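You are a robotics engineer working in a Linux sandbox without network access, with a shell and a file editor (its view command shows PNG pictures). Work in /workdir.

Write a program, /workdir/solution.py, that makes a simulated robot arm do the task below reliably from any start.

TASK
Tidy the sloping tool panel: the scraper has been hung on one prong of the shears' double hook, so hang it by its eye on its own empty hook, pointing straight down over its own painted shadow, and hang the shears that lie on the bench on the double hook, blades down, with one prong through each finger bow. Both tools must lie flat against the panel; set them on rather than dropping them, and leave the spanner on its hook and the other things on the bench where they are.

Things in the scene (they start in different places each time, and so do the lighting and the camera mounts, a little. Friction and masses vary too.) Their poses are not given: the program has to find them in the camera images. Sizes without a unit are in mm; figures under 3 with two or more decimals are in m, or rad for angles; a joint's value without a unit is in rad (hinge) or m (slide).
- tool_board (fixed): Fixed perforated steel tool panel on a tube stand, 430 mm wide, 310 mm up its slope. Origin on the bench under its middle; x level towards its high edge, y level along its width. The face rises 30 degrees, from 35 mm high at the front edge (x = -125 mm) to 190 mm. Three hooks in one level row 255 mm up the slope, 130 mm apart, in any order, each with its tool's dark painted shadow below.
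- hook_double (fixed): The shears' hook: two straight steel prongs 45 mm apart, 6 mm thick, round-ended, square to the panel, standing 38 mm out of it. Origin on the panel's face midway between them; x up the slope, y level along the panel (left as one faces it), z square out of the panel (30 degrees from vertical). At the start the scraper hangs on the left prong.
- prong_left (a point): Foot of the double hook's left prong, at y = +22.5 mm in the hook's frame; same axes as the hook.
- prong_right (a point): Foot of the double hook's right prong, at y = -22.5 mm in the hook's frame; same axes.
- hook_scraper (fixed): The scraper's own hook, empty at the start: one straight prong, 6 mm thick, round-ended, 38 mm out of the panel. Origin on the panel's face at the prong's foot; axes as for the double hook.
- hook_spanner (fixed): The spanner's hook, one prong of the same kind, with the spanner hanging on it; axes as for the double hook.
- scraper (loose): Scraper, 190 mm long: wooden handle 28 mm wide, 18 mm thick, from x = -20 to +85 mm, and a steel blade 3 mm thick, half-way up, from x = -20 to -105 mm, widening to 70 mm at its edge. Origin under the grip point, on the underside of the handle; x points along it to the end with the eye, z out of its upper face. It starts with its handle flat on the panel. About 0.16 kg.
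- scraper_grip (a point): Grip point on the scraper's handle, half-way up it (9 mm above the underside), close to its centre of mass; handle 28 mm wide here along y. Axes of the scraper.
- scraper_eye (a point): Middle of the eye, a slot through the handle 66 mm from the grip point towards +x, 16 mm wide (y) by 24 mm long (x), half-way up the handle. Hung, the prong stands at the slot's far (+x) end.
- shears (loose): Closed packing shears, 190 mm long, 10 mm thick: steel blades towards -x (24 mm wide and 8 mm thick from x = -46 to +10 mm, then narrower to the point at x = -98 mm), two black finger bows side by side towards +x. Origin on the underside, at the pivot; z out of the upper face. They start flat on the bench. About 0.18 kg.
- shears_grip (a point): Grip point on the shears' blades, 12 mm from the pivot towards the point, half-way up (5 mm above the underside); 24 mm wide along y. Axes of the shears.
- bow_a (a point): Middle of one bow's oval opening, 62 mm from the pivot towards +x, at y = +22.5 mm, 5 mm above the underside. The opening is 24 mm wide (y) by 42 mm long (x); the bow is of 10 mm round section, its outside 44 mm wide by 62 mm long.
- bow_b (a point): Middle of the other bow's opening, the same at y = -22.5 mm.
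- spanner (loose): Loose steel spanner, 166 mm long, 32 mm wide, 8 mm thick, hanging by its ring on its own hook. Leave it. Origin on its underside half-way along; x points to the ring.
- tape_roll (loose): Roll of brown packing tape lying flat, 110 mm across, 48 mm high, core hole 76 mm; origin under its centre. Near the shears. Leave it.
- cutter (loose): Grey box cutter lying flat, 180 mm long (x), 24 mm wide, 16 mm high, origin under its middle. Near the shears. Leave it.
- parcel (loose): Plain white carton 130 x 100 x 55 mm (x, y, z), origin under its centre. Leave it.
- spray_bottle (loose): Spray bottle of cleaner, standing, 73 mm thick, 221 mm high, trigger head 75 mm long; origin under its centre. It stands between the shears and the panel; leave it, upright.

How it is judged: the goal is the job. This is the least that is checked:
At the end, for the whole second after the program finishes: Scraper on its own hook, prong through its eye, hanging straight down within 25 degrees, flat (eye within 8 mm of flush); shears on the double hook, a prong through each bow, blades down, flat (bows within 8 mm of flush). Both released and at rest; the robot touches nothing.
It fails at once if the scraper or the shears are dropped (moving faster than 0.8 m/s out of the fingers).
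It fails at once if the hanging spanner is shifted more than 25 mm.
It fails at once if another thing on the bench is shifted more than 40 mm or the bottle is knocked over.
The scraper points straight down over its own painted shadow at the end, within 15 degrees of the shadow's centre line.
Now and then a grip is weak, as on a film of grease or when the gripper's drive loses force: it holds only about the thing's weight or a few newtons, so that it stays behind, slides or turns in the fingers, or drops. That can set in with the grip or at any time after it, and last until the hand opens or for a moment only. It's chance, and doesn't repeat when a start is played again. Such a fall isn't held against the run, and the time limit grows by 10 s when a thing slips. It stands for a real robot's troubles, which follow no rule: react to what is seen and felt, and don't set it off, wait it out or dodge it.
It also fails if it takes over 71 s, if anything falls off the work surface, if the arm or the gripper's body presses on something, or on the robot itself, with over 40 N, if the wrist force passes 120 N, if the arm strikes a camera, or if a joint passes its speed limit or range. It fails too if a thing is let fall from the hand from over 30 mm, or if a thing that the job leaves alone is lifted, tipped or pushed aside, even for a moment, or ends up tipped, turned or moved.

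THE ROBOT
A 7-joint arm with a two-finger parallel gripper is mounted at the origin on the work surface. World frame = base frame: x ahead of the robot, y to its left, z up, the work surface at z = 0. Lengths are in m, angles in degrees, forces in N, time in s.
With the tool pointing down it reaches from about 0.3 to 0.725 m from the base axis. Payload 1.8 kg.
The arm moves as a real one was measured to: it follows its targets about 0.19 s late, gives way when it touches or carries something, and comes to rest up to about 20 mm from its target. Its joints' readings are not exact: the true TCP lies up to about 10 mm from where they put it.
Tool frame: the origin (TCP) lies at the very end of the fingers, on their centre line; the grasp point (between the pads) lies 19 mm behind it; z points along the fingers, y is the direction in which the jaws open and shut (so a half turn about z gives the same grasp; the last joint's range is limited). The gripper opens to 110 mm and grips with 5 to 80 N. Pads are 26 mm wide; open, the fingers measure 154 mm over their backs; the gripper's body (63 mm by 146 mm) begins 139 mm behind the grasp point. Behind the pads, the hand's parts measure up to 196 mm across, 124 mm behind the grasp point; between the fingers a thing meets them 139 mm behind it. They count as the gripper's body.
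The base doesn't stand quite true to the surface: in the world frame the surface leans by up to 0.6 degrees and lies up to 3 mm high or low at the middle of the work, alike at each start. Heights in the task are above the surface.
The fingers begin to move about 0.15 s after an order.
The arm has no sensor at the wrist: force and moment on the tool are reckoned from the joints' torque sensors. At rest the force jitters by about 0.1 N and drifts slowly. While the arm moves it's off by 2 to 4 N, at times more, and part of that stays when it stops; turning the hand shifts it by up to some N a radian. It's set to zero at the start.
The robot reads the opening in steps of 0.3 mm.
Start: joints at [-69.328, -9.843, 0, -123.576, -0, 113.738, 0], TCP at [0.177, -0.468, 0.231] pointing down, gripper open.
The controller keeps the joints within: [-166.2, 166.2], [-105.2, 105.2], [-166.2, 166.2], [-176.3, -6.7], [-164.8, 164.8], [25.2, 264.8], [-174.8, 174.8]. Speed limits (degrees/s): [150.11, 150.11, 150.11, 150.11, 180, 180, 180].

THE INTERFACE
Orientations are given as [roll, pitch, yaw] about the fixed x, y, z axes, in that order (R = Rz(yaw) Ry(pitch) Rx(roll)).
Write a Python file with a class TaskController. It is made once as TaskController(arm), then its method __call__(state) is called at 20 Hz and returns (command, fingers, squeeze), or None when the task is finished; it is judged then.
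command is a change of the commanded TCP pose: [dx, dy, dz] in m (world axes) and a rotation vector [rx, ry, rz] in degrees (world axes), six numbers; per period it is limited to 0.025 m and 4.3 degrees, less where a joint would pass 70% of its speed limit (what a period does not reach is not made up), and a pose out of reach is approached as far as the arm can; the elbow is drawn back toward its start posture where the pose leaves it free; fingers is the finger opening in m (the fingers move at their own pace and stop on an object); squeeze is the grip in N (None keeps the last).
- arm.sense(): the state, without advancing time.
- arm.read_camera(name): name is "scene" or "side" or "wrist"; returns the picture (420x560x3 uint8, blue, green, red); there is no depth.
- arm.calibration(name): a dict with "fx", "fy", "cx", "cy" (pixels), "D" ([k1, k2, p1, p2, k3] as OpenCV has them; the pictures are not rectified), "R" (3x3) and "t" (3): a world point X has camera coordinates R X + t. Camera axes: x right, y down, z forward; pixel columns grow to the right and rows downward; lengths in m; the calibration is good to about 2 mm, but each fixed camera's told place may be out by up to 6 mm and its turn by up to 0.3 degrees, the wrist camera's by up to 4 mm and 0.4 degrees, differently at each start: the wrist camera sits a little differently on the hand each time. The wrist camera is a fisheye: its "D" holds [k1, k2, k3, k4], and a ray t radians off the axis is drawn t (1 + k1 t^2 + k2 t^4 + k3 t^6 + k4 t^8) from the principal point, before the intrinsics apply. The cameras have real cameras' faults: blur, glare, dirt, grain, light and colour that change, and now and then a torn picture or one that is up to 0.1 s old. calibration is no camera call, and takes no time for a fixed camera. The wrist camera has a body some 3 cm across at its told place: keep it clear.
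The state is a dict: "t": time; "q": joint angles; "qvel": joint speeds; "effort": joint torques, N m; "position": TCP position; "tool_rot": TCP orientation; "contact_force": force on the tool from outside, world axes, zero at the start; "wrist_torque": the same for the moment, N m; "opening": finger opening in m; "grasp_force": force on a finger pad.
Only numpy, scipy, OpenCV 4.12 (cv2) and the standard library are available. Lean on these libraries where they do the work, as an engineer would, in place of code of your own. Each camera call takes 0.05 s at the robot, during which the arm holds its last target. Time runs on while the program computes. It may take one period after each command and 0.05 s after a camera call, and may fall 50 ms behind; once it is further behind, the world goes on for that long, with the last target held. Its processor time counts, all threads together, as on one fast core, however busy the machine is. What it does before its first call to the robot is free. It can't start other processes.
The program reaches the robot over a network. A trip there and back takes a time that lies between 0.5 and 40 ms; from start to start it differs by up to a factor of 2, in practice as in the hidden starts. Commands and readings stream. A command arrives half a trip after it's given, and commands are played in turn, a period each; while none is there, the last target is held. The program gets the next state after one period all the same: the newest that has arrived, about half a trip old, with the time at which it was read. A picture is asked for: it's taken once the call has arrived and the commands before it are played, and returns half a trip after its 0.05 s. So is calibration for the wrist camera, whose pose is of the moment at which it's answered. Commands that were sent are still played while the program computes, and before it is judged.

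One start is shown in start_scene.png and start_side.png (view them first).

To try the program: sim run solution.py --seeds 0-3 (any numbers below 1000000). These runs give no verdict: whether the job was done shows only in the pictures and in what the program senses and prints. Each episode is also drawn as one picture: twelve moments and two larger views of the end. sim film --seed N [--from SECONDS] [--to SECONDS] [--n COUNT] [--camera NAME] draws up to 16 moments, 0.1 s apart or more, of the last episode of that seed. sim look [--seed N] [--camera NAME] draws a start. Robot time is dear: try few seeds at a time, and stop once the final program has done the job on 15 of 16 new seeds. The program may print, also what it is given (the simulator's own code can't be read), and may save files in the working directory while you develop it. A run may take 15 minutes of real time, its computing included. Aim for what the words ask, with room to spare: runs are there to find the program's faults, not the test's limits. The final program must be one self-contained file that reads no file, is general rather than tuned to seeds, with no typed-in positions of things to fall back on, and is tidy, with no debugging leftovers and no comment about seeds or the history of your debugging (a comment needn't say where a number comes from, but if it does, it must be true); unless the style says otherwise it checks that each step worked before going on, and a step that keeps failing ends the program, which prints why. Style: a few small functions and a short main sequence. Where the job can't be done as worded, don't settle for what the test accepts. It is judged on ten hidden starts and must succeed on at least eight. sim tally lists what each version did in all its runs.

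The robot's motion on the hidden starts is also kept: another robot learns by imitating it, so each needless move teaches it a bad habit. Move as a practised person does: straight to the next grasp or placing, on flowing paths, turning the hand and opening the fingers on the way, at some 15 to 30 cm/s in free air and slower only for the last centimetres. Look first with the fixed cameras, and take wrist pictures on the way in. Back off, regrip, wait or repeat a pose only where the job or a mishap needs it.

View /workdir/start_scene.png

View /workdir/start_side.png

```bash
cd /workdir; ls -la; sim --help; nproc; python3 -V; python3 -c "import matplotlib; print(matplotlib.__version__)"; pip list 2>/dev/null
```

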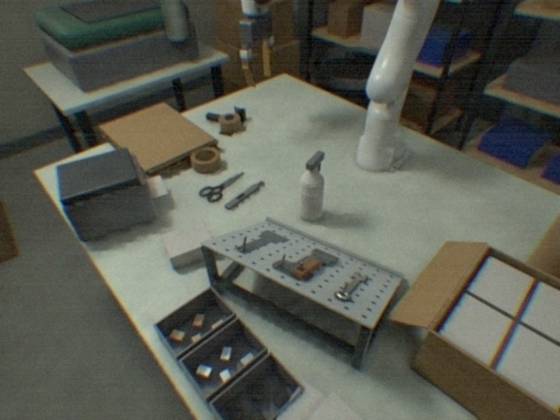

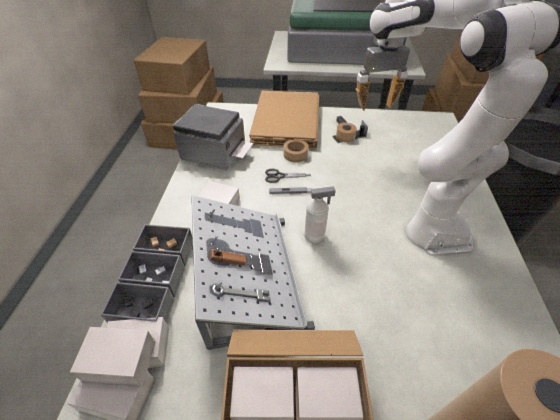

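```text
total 664
drwxr-xr-x  3 agent agent   4096 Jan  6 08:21 .
drwxr-xr-x 23 root  root    4096 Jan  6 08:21 ..
drwxr-xr-x  2 agent agent   4096 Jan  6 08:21 pics
-rw-r--r--  1 agent agent 318301 Jan  1  1970 start_scene.png
-rw-r--r--  1 agent agent 347215 Jan  1  1970 start_side.png
usage: sim [-h] {run,look,film,tally} ...

positional arguments:
  {run,look,film,tally}

options:
  -h, --help            show this help message and exit
4
Python 3.13.15
Traceback (most recent call last):
  File "<string>", line 1, in <module>
    import matplotlib; print(matplotlib.__version__)
    ^^^^^^^^^^^^^^^^^
ModuleNotFoundError: No module named 'matplotlib'
```

```bash
cd /workdir; for c in run look film tally; do sim $c --help; done; ls -la pics; python3 -c "import numpy, scipy, cv2; print(numpy.__version__, scipy.__version__, cv2.__version__)"; sim tally
```

```text
usage: sim run [-h] [--seeds SEEDS] [--film] program

positional arguments:
  program

options:
  -h, --help     show this help message and exit
  --seeds SEEDS
  --film
usage: sim look [-h] [--seed SEED] [--camera CAMERA]

options:
  -h, --help       show this help message and exit
  --seed SEED
  --camera CAMERA
usage: sim film [-h] [--seed SEED] [--from START] [--to STOP] [--n N]
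                [--camera CAMERA]

options:
  -h, --help       show this help message and exit
  --seed SEED
  --from START
  --to STOP
  --n N
  --camera CAMERA
usage: sim tally [-h] [program]

positional arguments:
  program

options:
  -h, --help  show this help message and exit
total 8
drwxr-xr-x 2 agent agent 4096 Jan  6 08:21 .
drwxr-xr-x 3 agent agent 4096 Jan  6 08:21 ..
2.3.5 1.16.1 4.12.0
no runs yet
```

```bash
cd /workdir; mkdir -p data dev; cat > dev/cap.py <<'E'
import numpy as np, pickle, time, os
class TaskController:
    def __init__(s, arm): s.arm=arm
    def __call__(s, st):
        d={'st':st}
        for c in ('scene','side','wrist'):
            d[c]=[s.arm.read_camera(c) for _ in range(3 if c!='wrist' else 1)]
            d[c+'_cal']=s.arm.calibration(c)
        d['st2']=s.arm.sense()
        n=len([f for f in os.listdir('/workdir/data') if f.startswith('cap')])
        pickle.dump(d,open('/workdir/data/cap%d.pkl'%n,'wb'))
        if n==0:
            print(st); print(d['st2'])
            for c in ('scene','side','wrist'): print(c,d[c+'_cal'])
        return None
E
time sim run dev/cap.py --seeds 0-3; ls data pics
```

```text
seed 0: ran (1.66 s)
  peaks (forces smoothed over 0.04 s; joint_speed as a share of its limit): {'wrist_N': 0.07, 'joint_speed': 0.0}
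  printed:
    {'t': 0.0, 'q': array([-6.93280670e+01, -9.70125581e+00,  3.54646405e-04, -1.23941282e+02,
           -6.29116836e-06,  1.13723870e+02,  3.47320696e-04]), 'qvel': array([-0.18394373, -0.04556454, -0.16691574,  0.01828271,  0.07922345,
            0.3217145 , -0.03120782]), 'effort': array([ 1.46618909e-01, -2.78338211e+01,  2.01923748e-02,  2.62278532e+01,
            7.67302430e-01,  2.92656473e+00,  4.36645662e-02]), 'position': array([ 0.17543245, -0.46494903,  0.22687584]), 'tool_rot': array([179.99993137,   0.51615654, -69.32806277]), 'contact_force': array([0., 0., 0.]), 'wrist_torque': array([-0.00181993, -0.0011772 , -0.00273746]), 'grasp_force': 0.0, 'opening': 0.110374}
    {'t': 0.3583, 'q': array([-6.93282674e+01, -9.70089101e+00,  1.03319220e-04, -1.23941704e+02,
            1.22486430e-04,  1.13724435e+02, -3.02018166e-04]), 'qvel': array([-0.01170847, -0.09699159, -0.01278304,  0.07143578,  0.17527302,
            0.03588465, -0.04167951]), 'effort': array([ 3.05055693e-01, -2.78118174e+01,  1.69626411e-01,  2.61328672e+01,
            8.24628974e-01,  2.88666622e+00,  2.44333098e-02]), 'position': array([ 0.17542934, -0.46494976,  0.22687006]), 'tool_rot': array([-179.999903  ,    0.51637859,  -69.32791296]), 'contact_force': array([-0.17493925, -0.4377439 , -0.01738408]), 'wrist_torque': array([-0.04744977,  0.02523948, -0.00515996]), 'grasp_force': 0.0, 'opening': 0.110374}
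    scene {'fx': 373.2633333333334, 'fy': 373.2633333333334, 'cx': 279.5, 'cy': 209.5, 'D': array([-0.05,  0.06,  0.  ,  0.  ,  0.  ]), 'R': array([[-0.77577391,  0.63085494,  0.0140318 ],
           [ 0.43748348,  0.55374041, -0.7085053 ],
           [-0.45473404, -0.54350124, -0.70556598]]), 't': array([ 0.37957353, -0.1947759 ,  1.41540568])}
    side {'fx': 344.45250000000004, 'fy': 343.56, 'cx': 272.12375, 'cy': 211.46875, 'D': array([-0.05142,  0.05377, -0.00019,  0.00067, -0.01749]), 'R': array([[-0.9844202 , -0.17454969,  0.02119587],
           [-0.13936522,  0.70106504, -0.69934623],
           [ 0.10721099, -0.69140452, -0.71446875]]), 't': array([0.55536858, 0.12412182, 1.19797614])}
    wrist {'fx': 151.34583333333333, 'fy': 151.34583333333333, 'cx': 279.5, 'cy': 209.5, 'D': array([ 0.1158, -0.0274,  0.    ,  0.    ]), 'R': array([[-9.35750550e-01, -3.52661429e-01, -9.08383309e-04],
           [-3.43007714e-01,  9.09530792e-01,  2.34732713e-01],
           [-8.19549714e-02,  2.19962847e-01, -9.72059529e-01]]), 't': array([-0.00846595,  0.45343954,  0.56994752])}
seed 1: ran (1.66 s)
  peaks (forces smoothed over 0.04 s; joint_speed as a share of its limit): {'wrist_N': 0.07, 'joint_speed': 0.0}
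seed 2: ran (1.66 s)
  peaks (forces smoothed over 0.04 s; joint_speed as a share of its limit): {'wrist_N': 0.07, 'joint_speed': 0.0}
seed 3: ran (1.67 s)
  peaks (forces smoothed over 0.04 s; joint_speed as a share of its limit): {'wrist_N': 0.07, 'joint_speed': 0.0}
4 run
data:
cap0.pkl
cap1.pkl
cap2.pkl
cap3.pkl

pics:

real	0m9.315s
user	0m0.030s
sys	0m0.000s
```

```bash
cd /workdir; sim run dev/cap.py --seeds 4-15 | grep -c ran; cat > dev/mont.py <<'E'
import pickle,cv2,numpy as np
D=[pickle.load(open(f'data/cap{i}.pkl','rb')) for i in range(16)]
for c in ('scene','side','wrist'):
  for k in range(2):
    ims=[d[c][0] for d in D[k*8:k*8+9]]
    while len(ims)<9: ims.append(ims[0]*0)
    cv2.imwrite(f'pics/m_{c}{k}.png',np.vstack([np.hstack(ims[i*3:i*3+3]) for i in range(3)]))
for d in D:
  print([np.round(-d[c+'_cal']['R'].T@d[c+'_cal']['t'],3) for c in ('scene','side','wrist')], d['st']['position'].round(4), d['st2']['t'])
E
python3 dev/mont.py
```

View /workdir/pics/m_side0.png

View /workdir/pics/m_scene0.png

View /workdir/pics/m_wrist0.png

```text
12
[array([1.023, 0.638, 0.855]), array([0.436, 0.838, 0.931]), array([ 0.194, -0.541,  0.448])] [ 0.1754 -0.4649  0.2269] 0.3583
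[array([1.042, 0.628, 0.842]), array([0.415, 0.862, 0.932]), array([ 0.194, -0.541,  0.448])] [ 0.1754 -0.465   0.2269] 0.3667
[array([1.043, 0.644, 0.841]), array([0.432, 0.856, 0.967]), array([ 0.194, -0.541,  0.448])] [ 0.1754 -0.465   0.2269] 0.3583
[array([1.026, 0.616, 0.817]), array([0.435, 0.853, 0.945]), array([ 0.194, -0.541,  0.448])] [ 0.1754 -0.465   0.2269] 0.3583
[array([1.039, 0.653, 0.842]), array([0.451, 0.825, 0.96 ]), array([ 0.194, -0.541,  0.448])] [ 0.1754 -0.465   0.2269] 0.3583
[array([1.03 , 0.625, 0.841]), array([0.418, 0.849, 0.951]), array([ 0.194, -0.541,  0.448])] [ 0.1754 -0.4649  0.2269] 0.3583
[array([1.025, 0.632, 0.848]), array([0.436, 0.839, 0.944]), array([ 0.194, -0.541,  0.448])] [ 0.1754 -0.465   0.2269] 0.3583
[array([1.017, 0.621, 0.816]), array([0.417, 0.834, 0.952]), array([ 0.194, -0.541,  0.448])] [ 0.1754 -0.4649  0.2269] 0.3583
[array([1.056, 0.637, 0.816]), array([0.45 , 0.84 , 0.969]), array([ 0.194, -0.541,  0.448])] [ 0.1754 -0.465   0.2269] 0.3667
[array([1.026, 0.643, 0.839]), array([0.453, 0.857, 0.97 ]), array([ 0.194, -0.541,  0.448])] [ 0.1754 -0.465   0.2269] 0.3583
[array([1.031, 0.645, 0.828]), array([0.449, 0.855, 0.954]), array([ 0.194, -0.541,  0.448])] [ 0.1754 -0.465   0.2269] 0.3583
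[array([1.018, 0.654, 0.84 ]), array([0.443, 0.836, 0.973]), array([ 0.194, -0.541,  0.448])] [ 0.1754 -0.4649  0.2269] 0.3583
[array([1.042, 0.627, 0.834]), array([0.427, 0.835, 0.949]), array([ 0.194, -0.541,  0.448])] [ 0.1754 -0.465   0.2269] 0.3583
[array([1.03 , 0.643, 0.851]), array([0.419, 0.857, 0.963]), array([ 0.194, -0.541,  0.448])] [ 0.1754 -0.465   0.2269] 0.3583
[array([1.025, 0.613, 0.827]), array([0.431, 0.85 , 0.961]), array([ 0.194, -0.541,  0.448])] [ 0.1754 -0.465   0.2269] 0.3583
[array([1.047, 0.639, 0.845]), array([0.422, 0.845, 0.962]), array([ 0.194, -0.541,  0.448])] [ 0.1754 -0.465   0.2269] 0.3667
```

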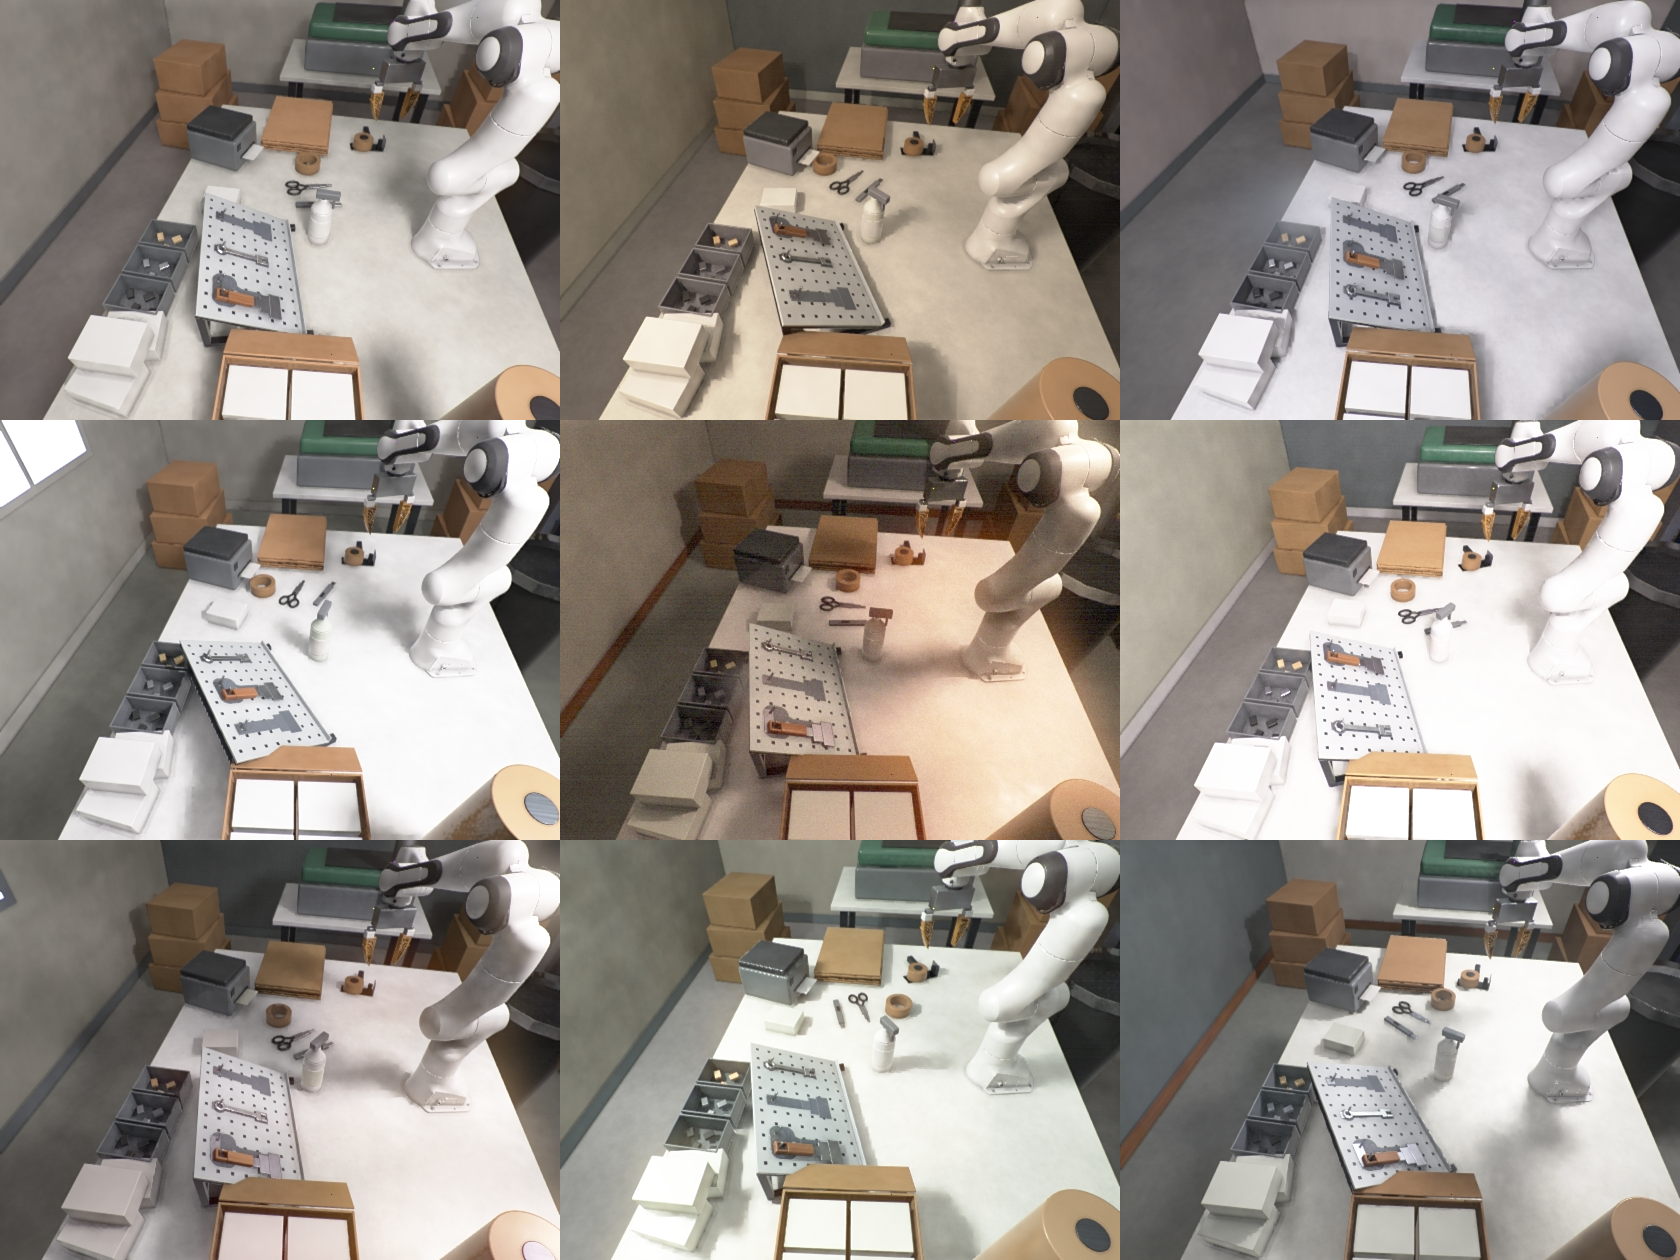

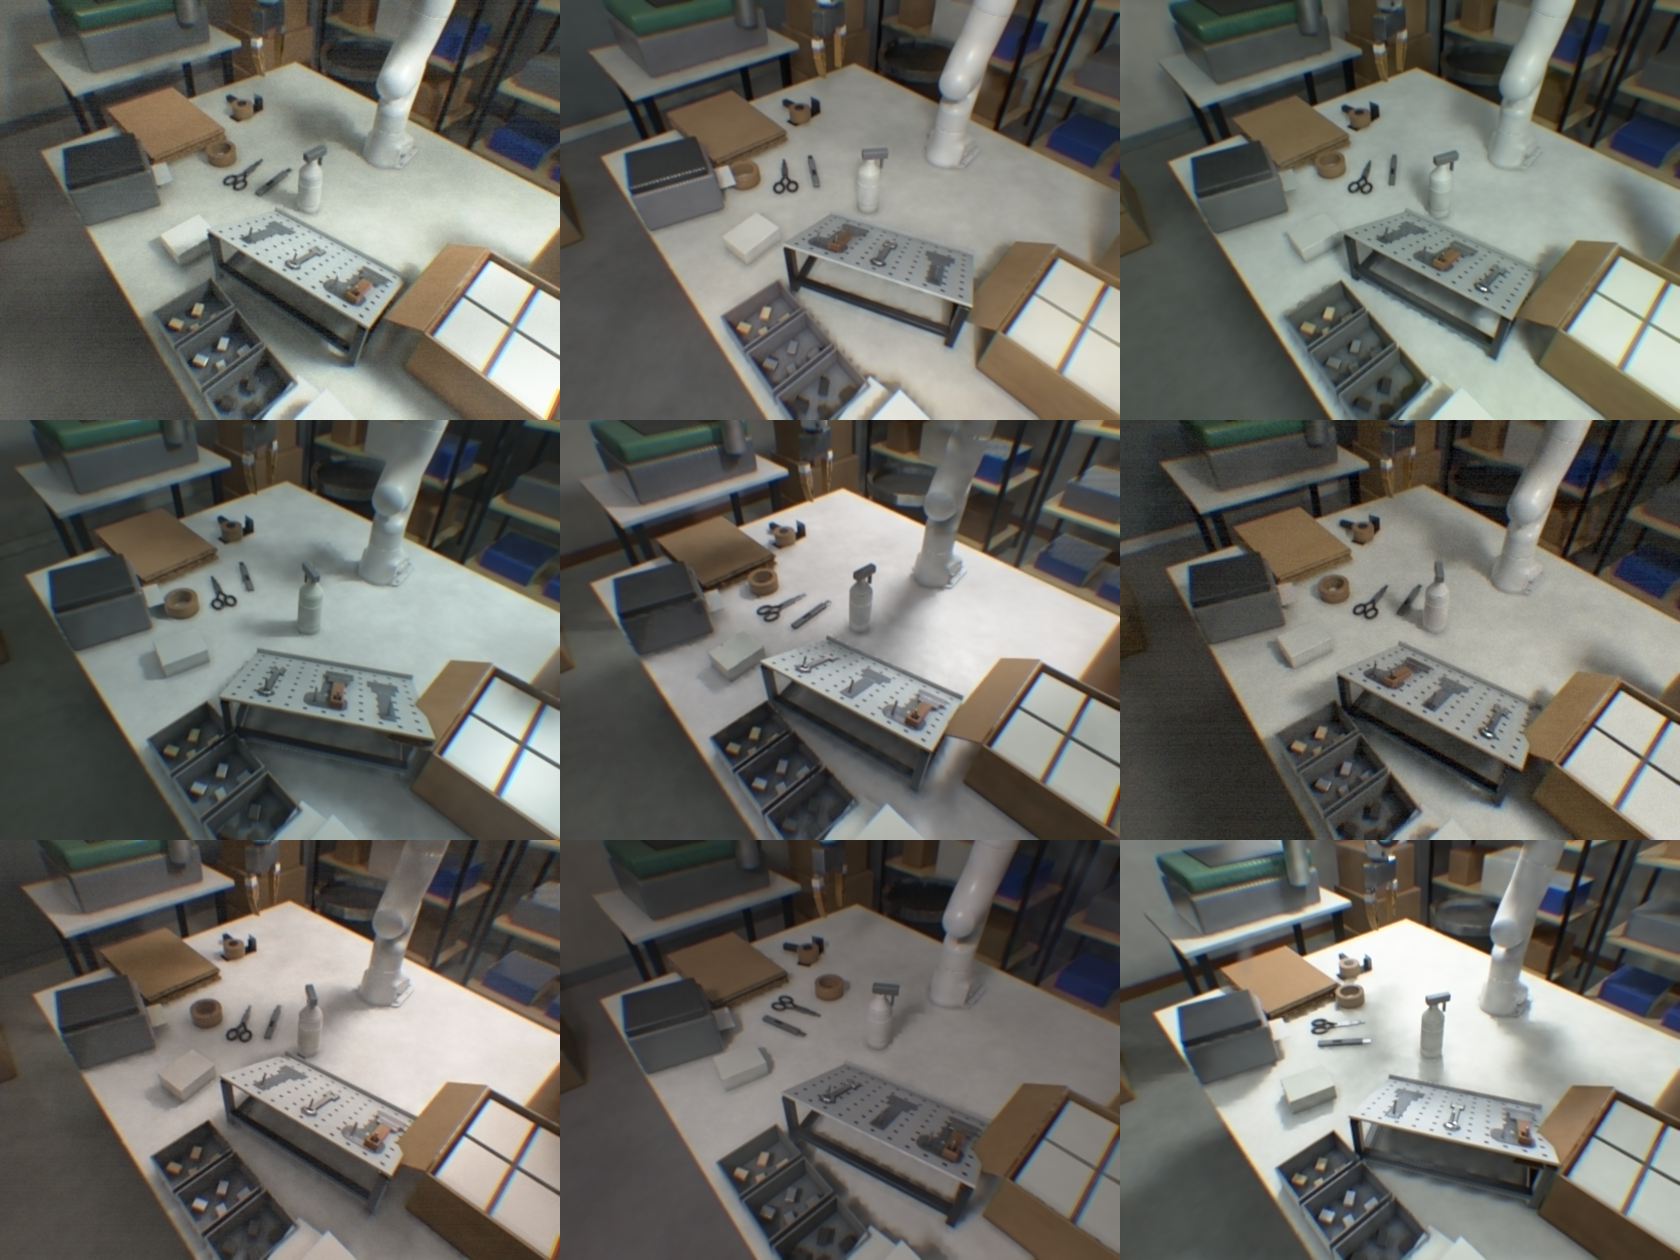

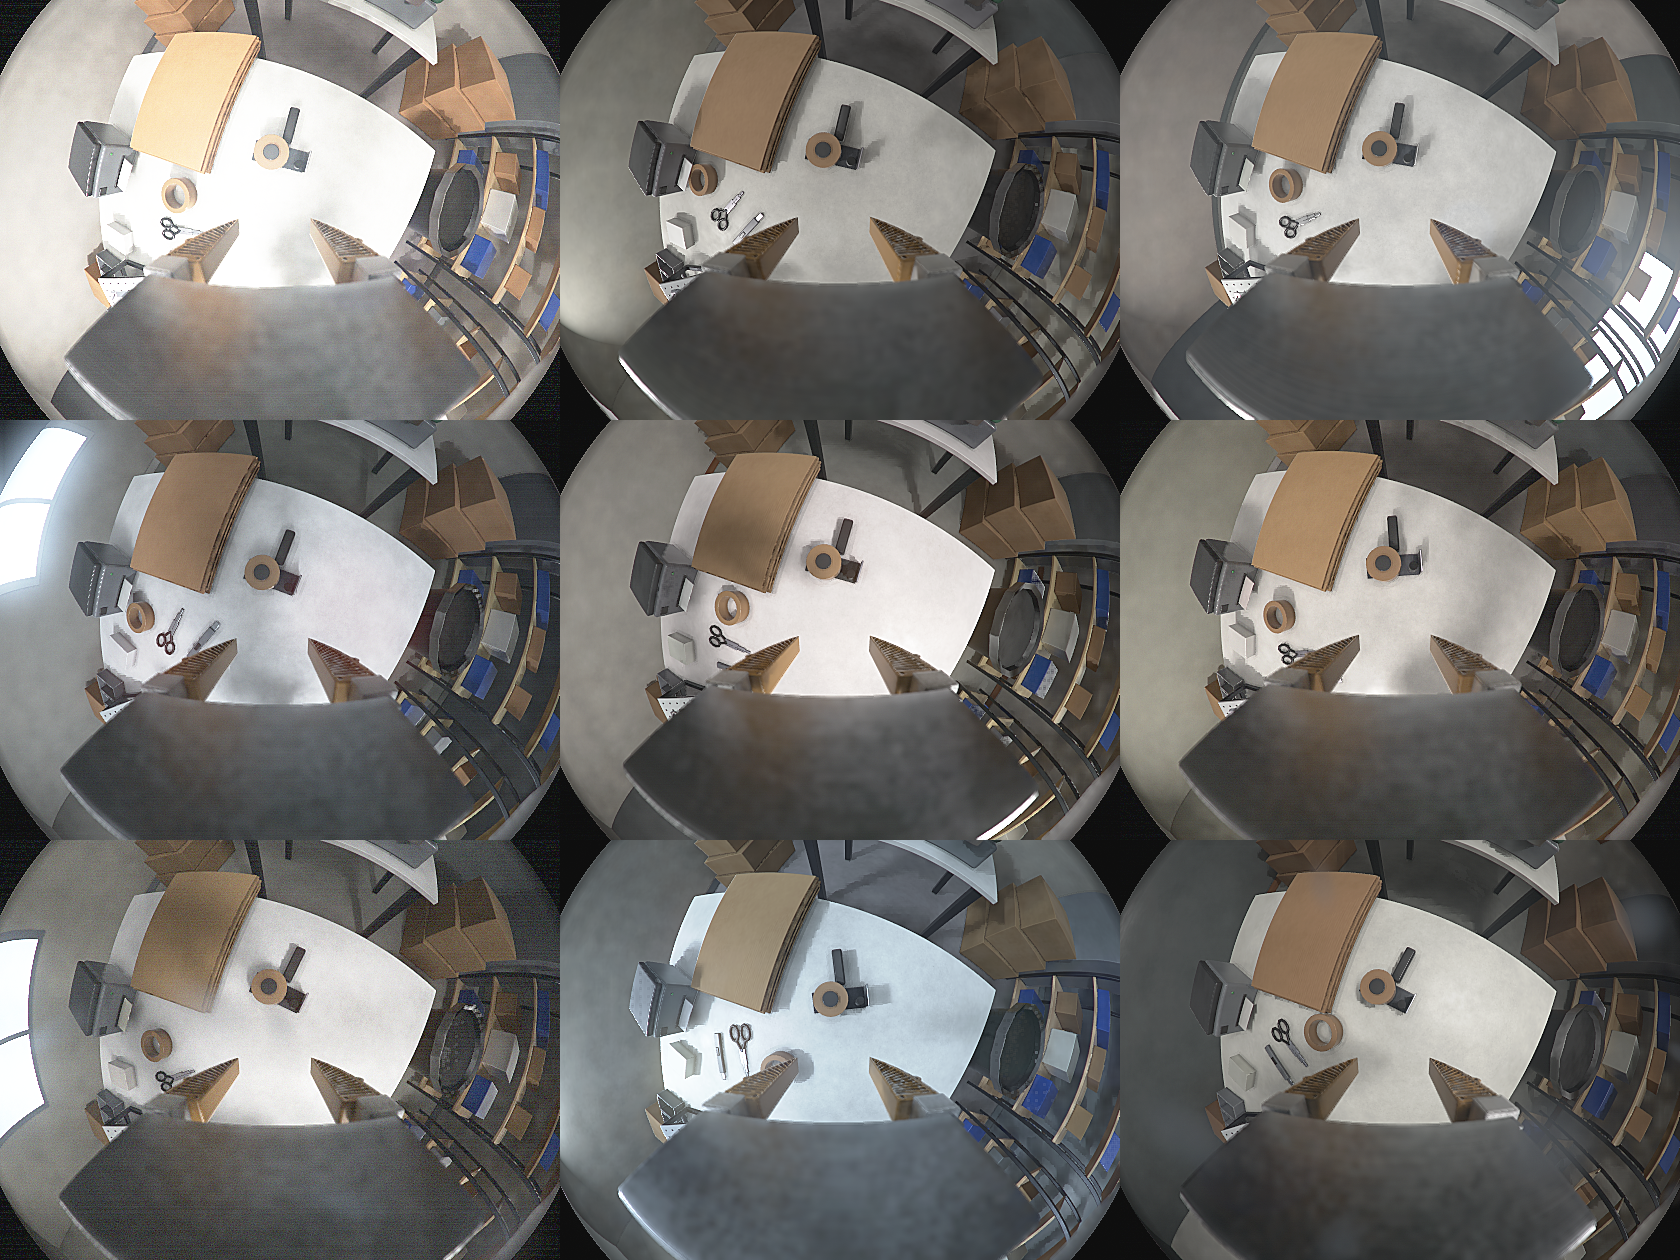

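```bash
cd /workdir; cat > dev/z.py <<'E'
import pickle,cv2,numpy as np
d=pickle.load(open('data/cap2.pkl','rb'))
im=np.mean(d['side'],0).astype(np.uint8)
a=cv2.resize(im[170:370,180:380],None,fx=5,fy=5,interpolation=cv2.INTER_CUBIC)
im=np.mean(d['scene'],0).astype(np.uint8)
b=cv2.resize(im[170:370,210:430],None,fx=5,fy=5,interpolation=cv2.INTER_CUBIC)
cv2.imwrite('pics/z.png',np.hstack([a,b]))
for d in [d]:
    c=d['wrist_cal']; st=d['st2']
    from scipy.spatial.transform import Rotation as Ro
    R=Ro.from_euler('xyz',st['tool_rot'],degrees=True).as_matrix()
    print(c['R']@R, R.T@(-c['R'].T@c['t']-st['position']))
E
python3 dev/z.py
```

View /workdir/pics/z.png

```text
[[-3.71195763e-04  9.99999517e-01  9.10270093e-04]
 [-9.74133665e-01 -1.55898339e-04 -2.25972519e-01]
 [-2.25972268e-01 -9.70604783e-04  9.74133252e-01]] [ 0.07561396  0.0090857  -0.2213939 ]
```

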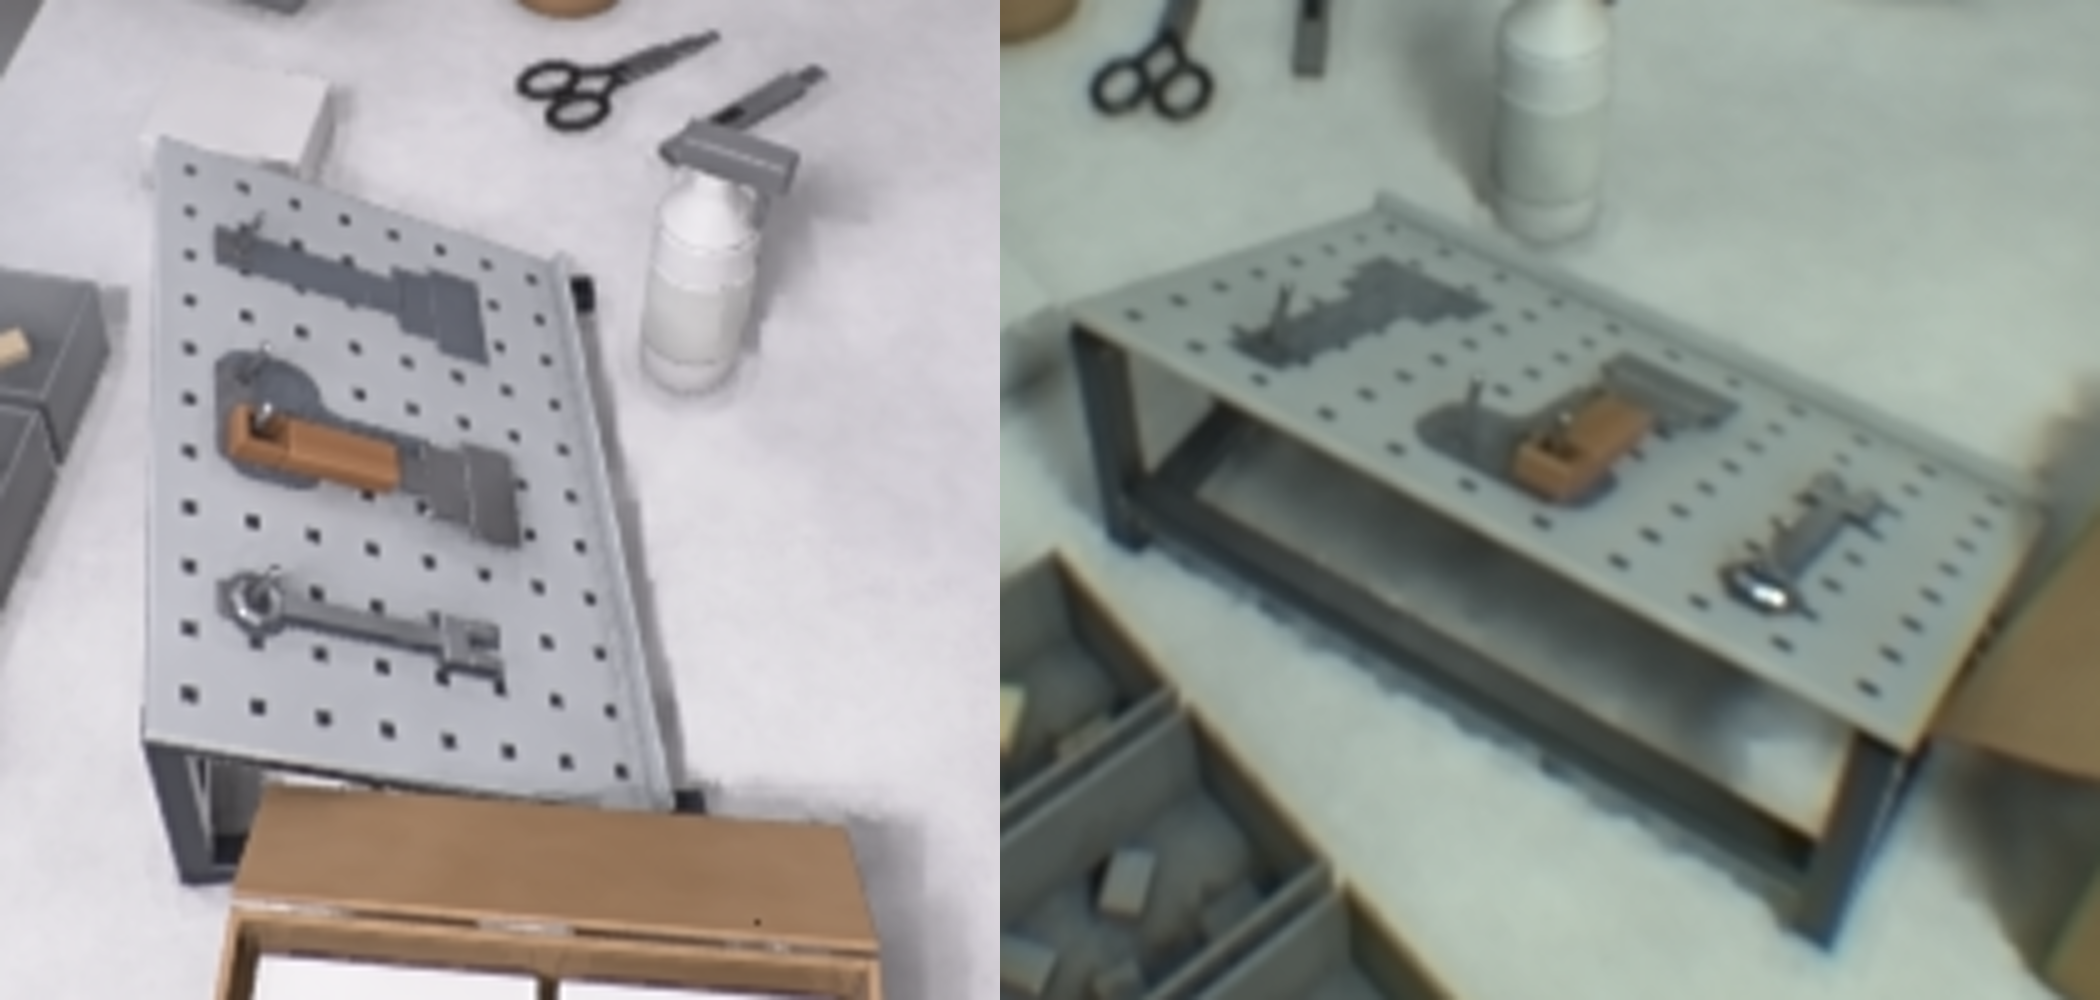

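```bash
cd /workdir; cat > dev/g.py <<'E'
import pickle,cv2,numpy as np
from scipy.optimize import least_squares
d=pickle.load(open('data/cap2.pkl','rb'))
def proj(c,X):
    K=np.array([[c['fx'],0,c['cx']],[0,c['fy'],c['cy']],[0,0,1]])
    return cv2.projectPoints(np.asarray(X,float).reshape(-1,3),cv2.Rodrigues(c['R'])[0],c['t'],K,c['D'])[0][:,0]
def P(p,uv):
    x,y,a=p[:3]; uv=np.array(uv,float)
    l=np.c_[-.125+uv[:,0]*np.cos(np.pi/6),uv[:,1],.035+uv[:,0]*.5]
    c,s=np.cos(a),np.sin(a)
    return l@np.array([[c,s,0],[-s,c,0],[0,0,1]])+[x,y,0]
f=lambda a,o:(np.array(a)+.5)/5-.5+o
cs=f([[160,138],[146,740]],[180,170]); cc=f([[70,318],[912,752]],[210,170])
hs=f([[190,170],[189,693],[621,771],[533,278]],[180,170]); hc=f([[133,316],[868,687],[392,229]],[210,170])
def r(p):
    u0,u1,v0,v1=p[3:]
    return np.r_[(proj(d['side_cal'],P(p,[[.31,-.215],[.31,.215],[u1,v0],[u1,v1],[u0,v1],[u0,v0]]))-np.r_[cs,hs]).ravel(),
     (proj(d['scene_cal'],P(p,[[.31,-.215],[.31,.215],[u1,v0],[u1,v1],[u0,v0]]))-np.r_[cc,hc]).ravel()]
s=least_squares(r,[.55,.2,0,.02,.29,-.19,.19]); print(s.x,s.fun.round(1))
u,v=np.meshgrid(np.arange(.34,-.03,-.0005),np.arange(.24,-.24,-.0005),indexing='ij')
o=[]
for c in('side','scene'):
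    m=proj(d[c+'_cal'],P(s.x,np.c_[u.ravel(),v.ravel()])).reshape(*u.shape,2).astype('f4')
    o.append(cv2.remap(np.mean(d[c],0).astype('u1'),m,None,cv2.INTER_CUBIC))
cv2.imwrite('pics/z.png',np.hstack(o))
E
python3 dev/g.py
```

View /workdir/pics/z.png

```text
[ 0.56907212  0.25204589  0.28673808  0.02329299  0.28685511 -0.18964906
  0.18511983] [ 0.3 -0.6  0.5  0.4  0.7  0.5  0.7  0.3  0.2 -0.   0.2  0.6 -1.9 -2.4
  1.8  0.4 -0.4  0.4 -1.   1.5 -0.8  0.4]
```

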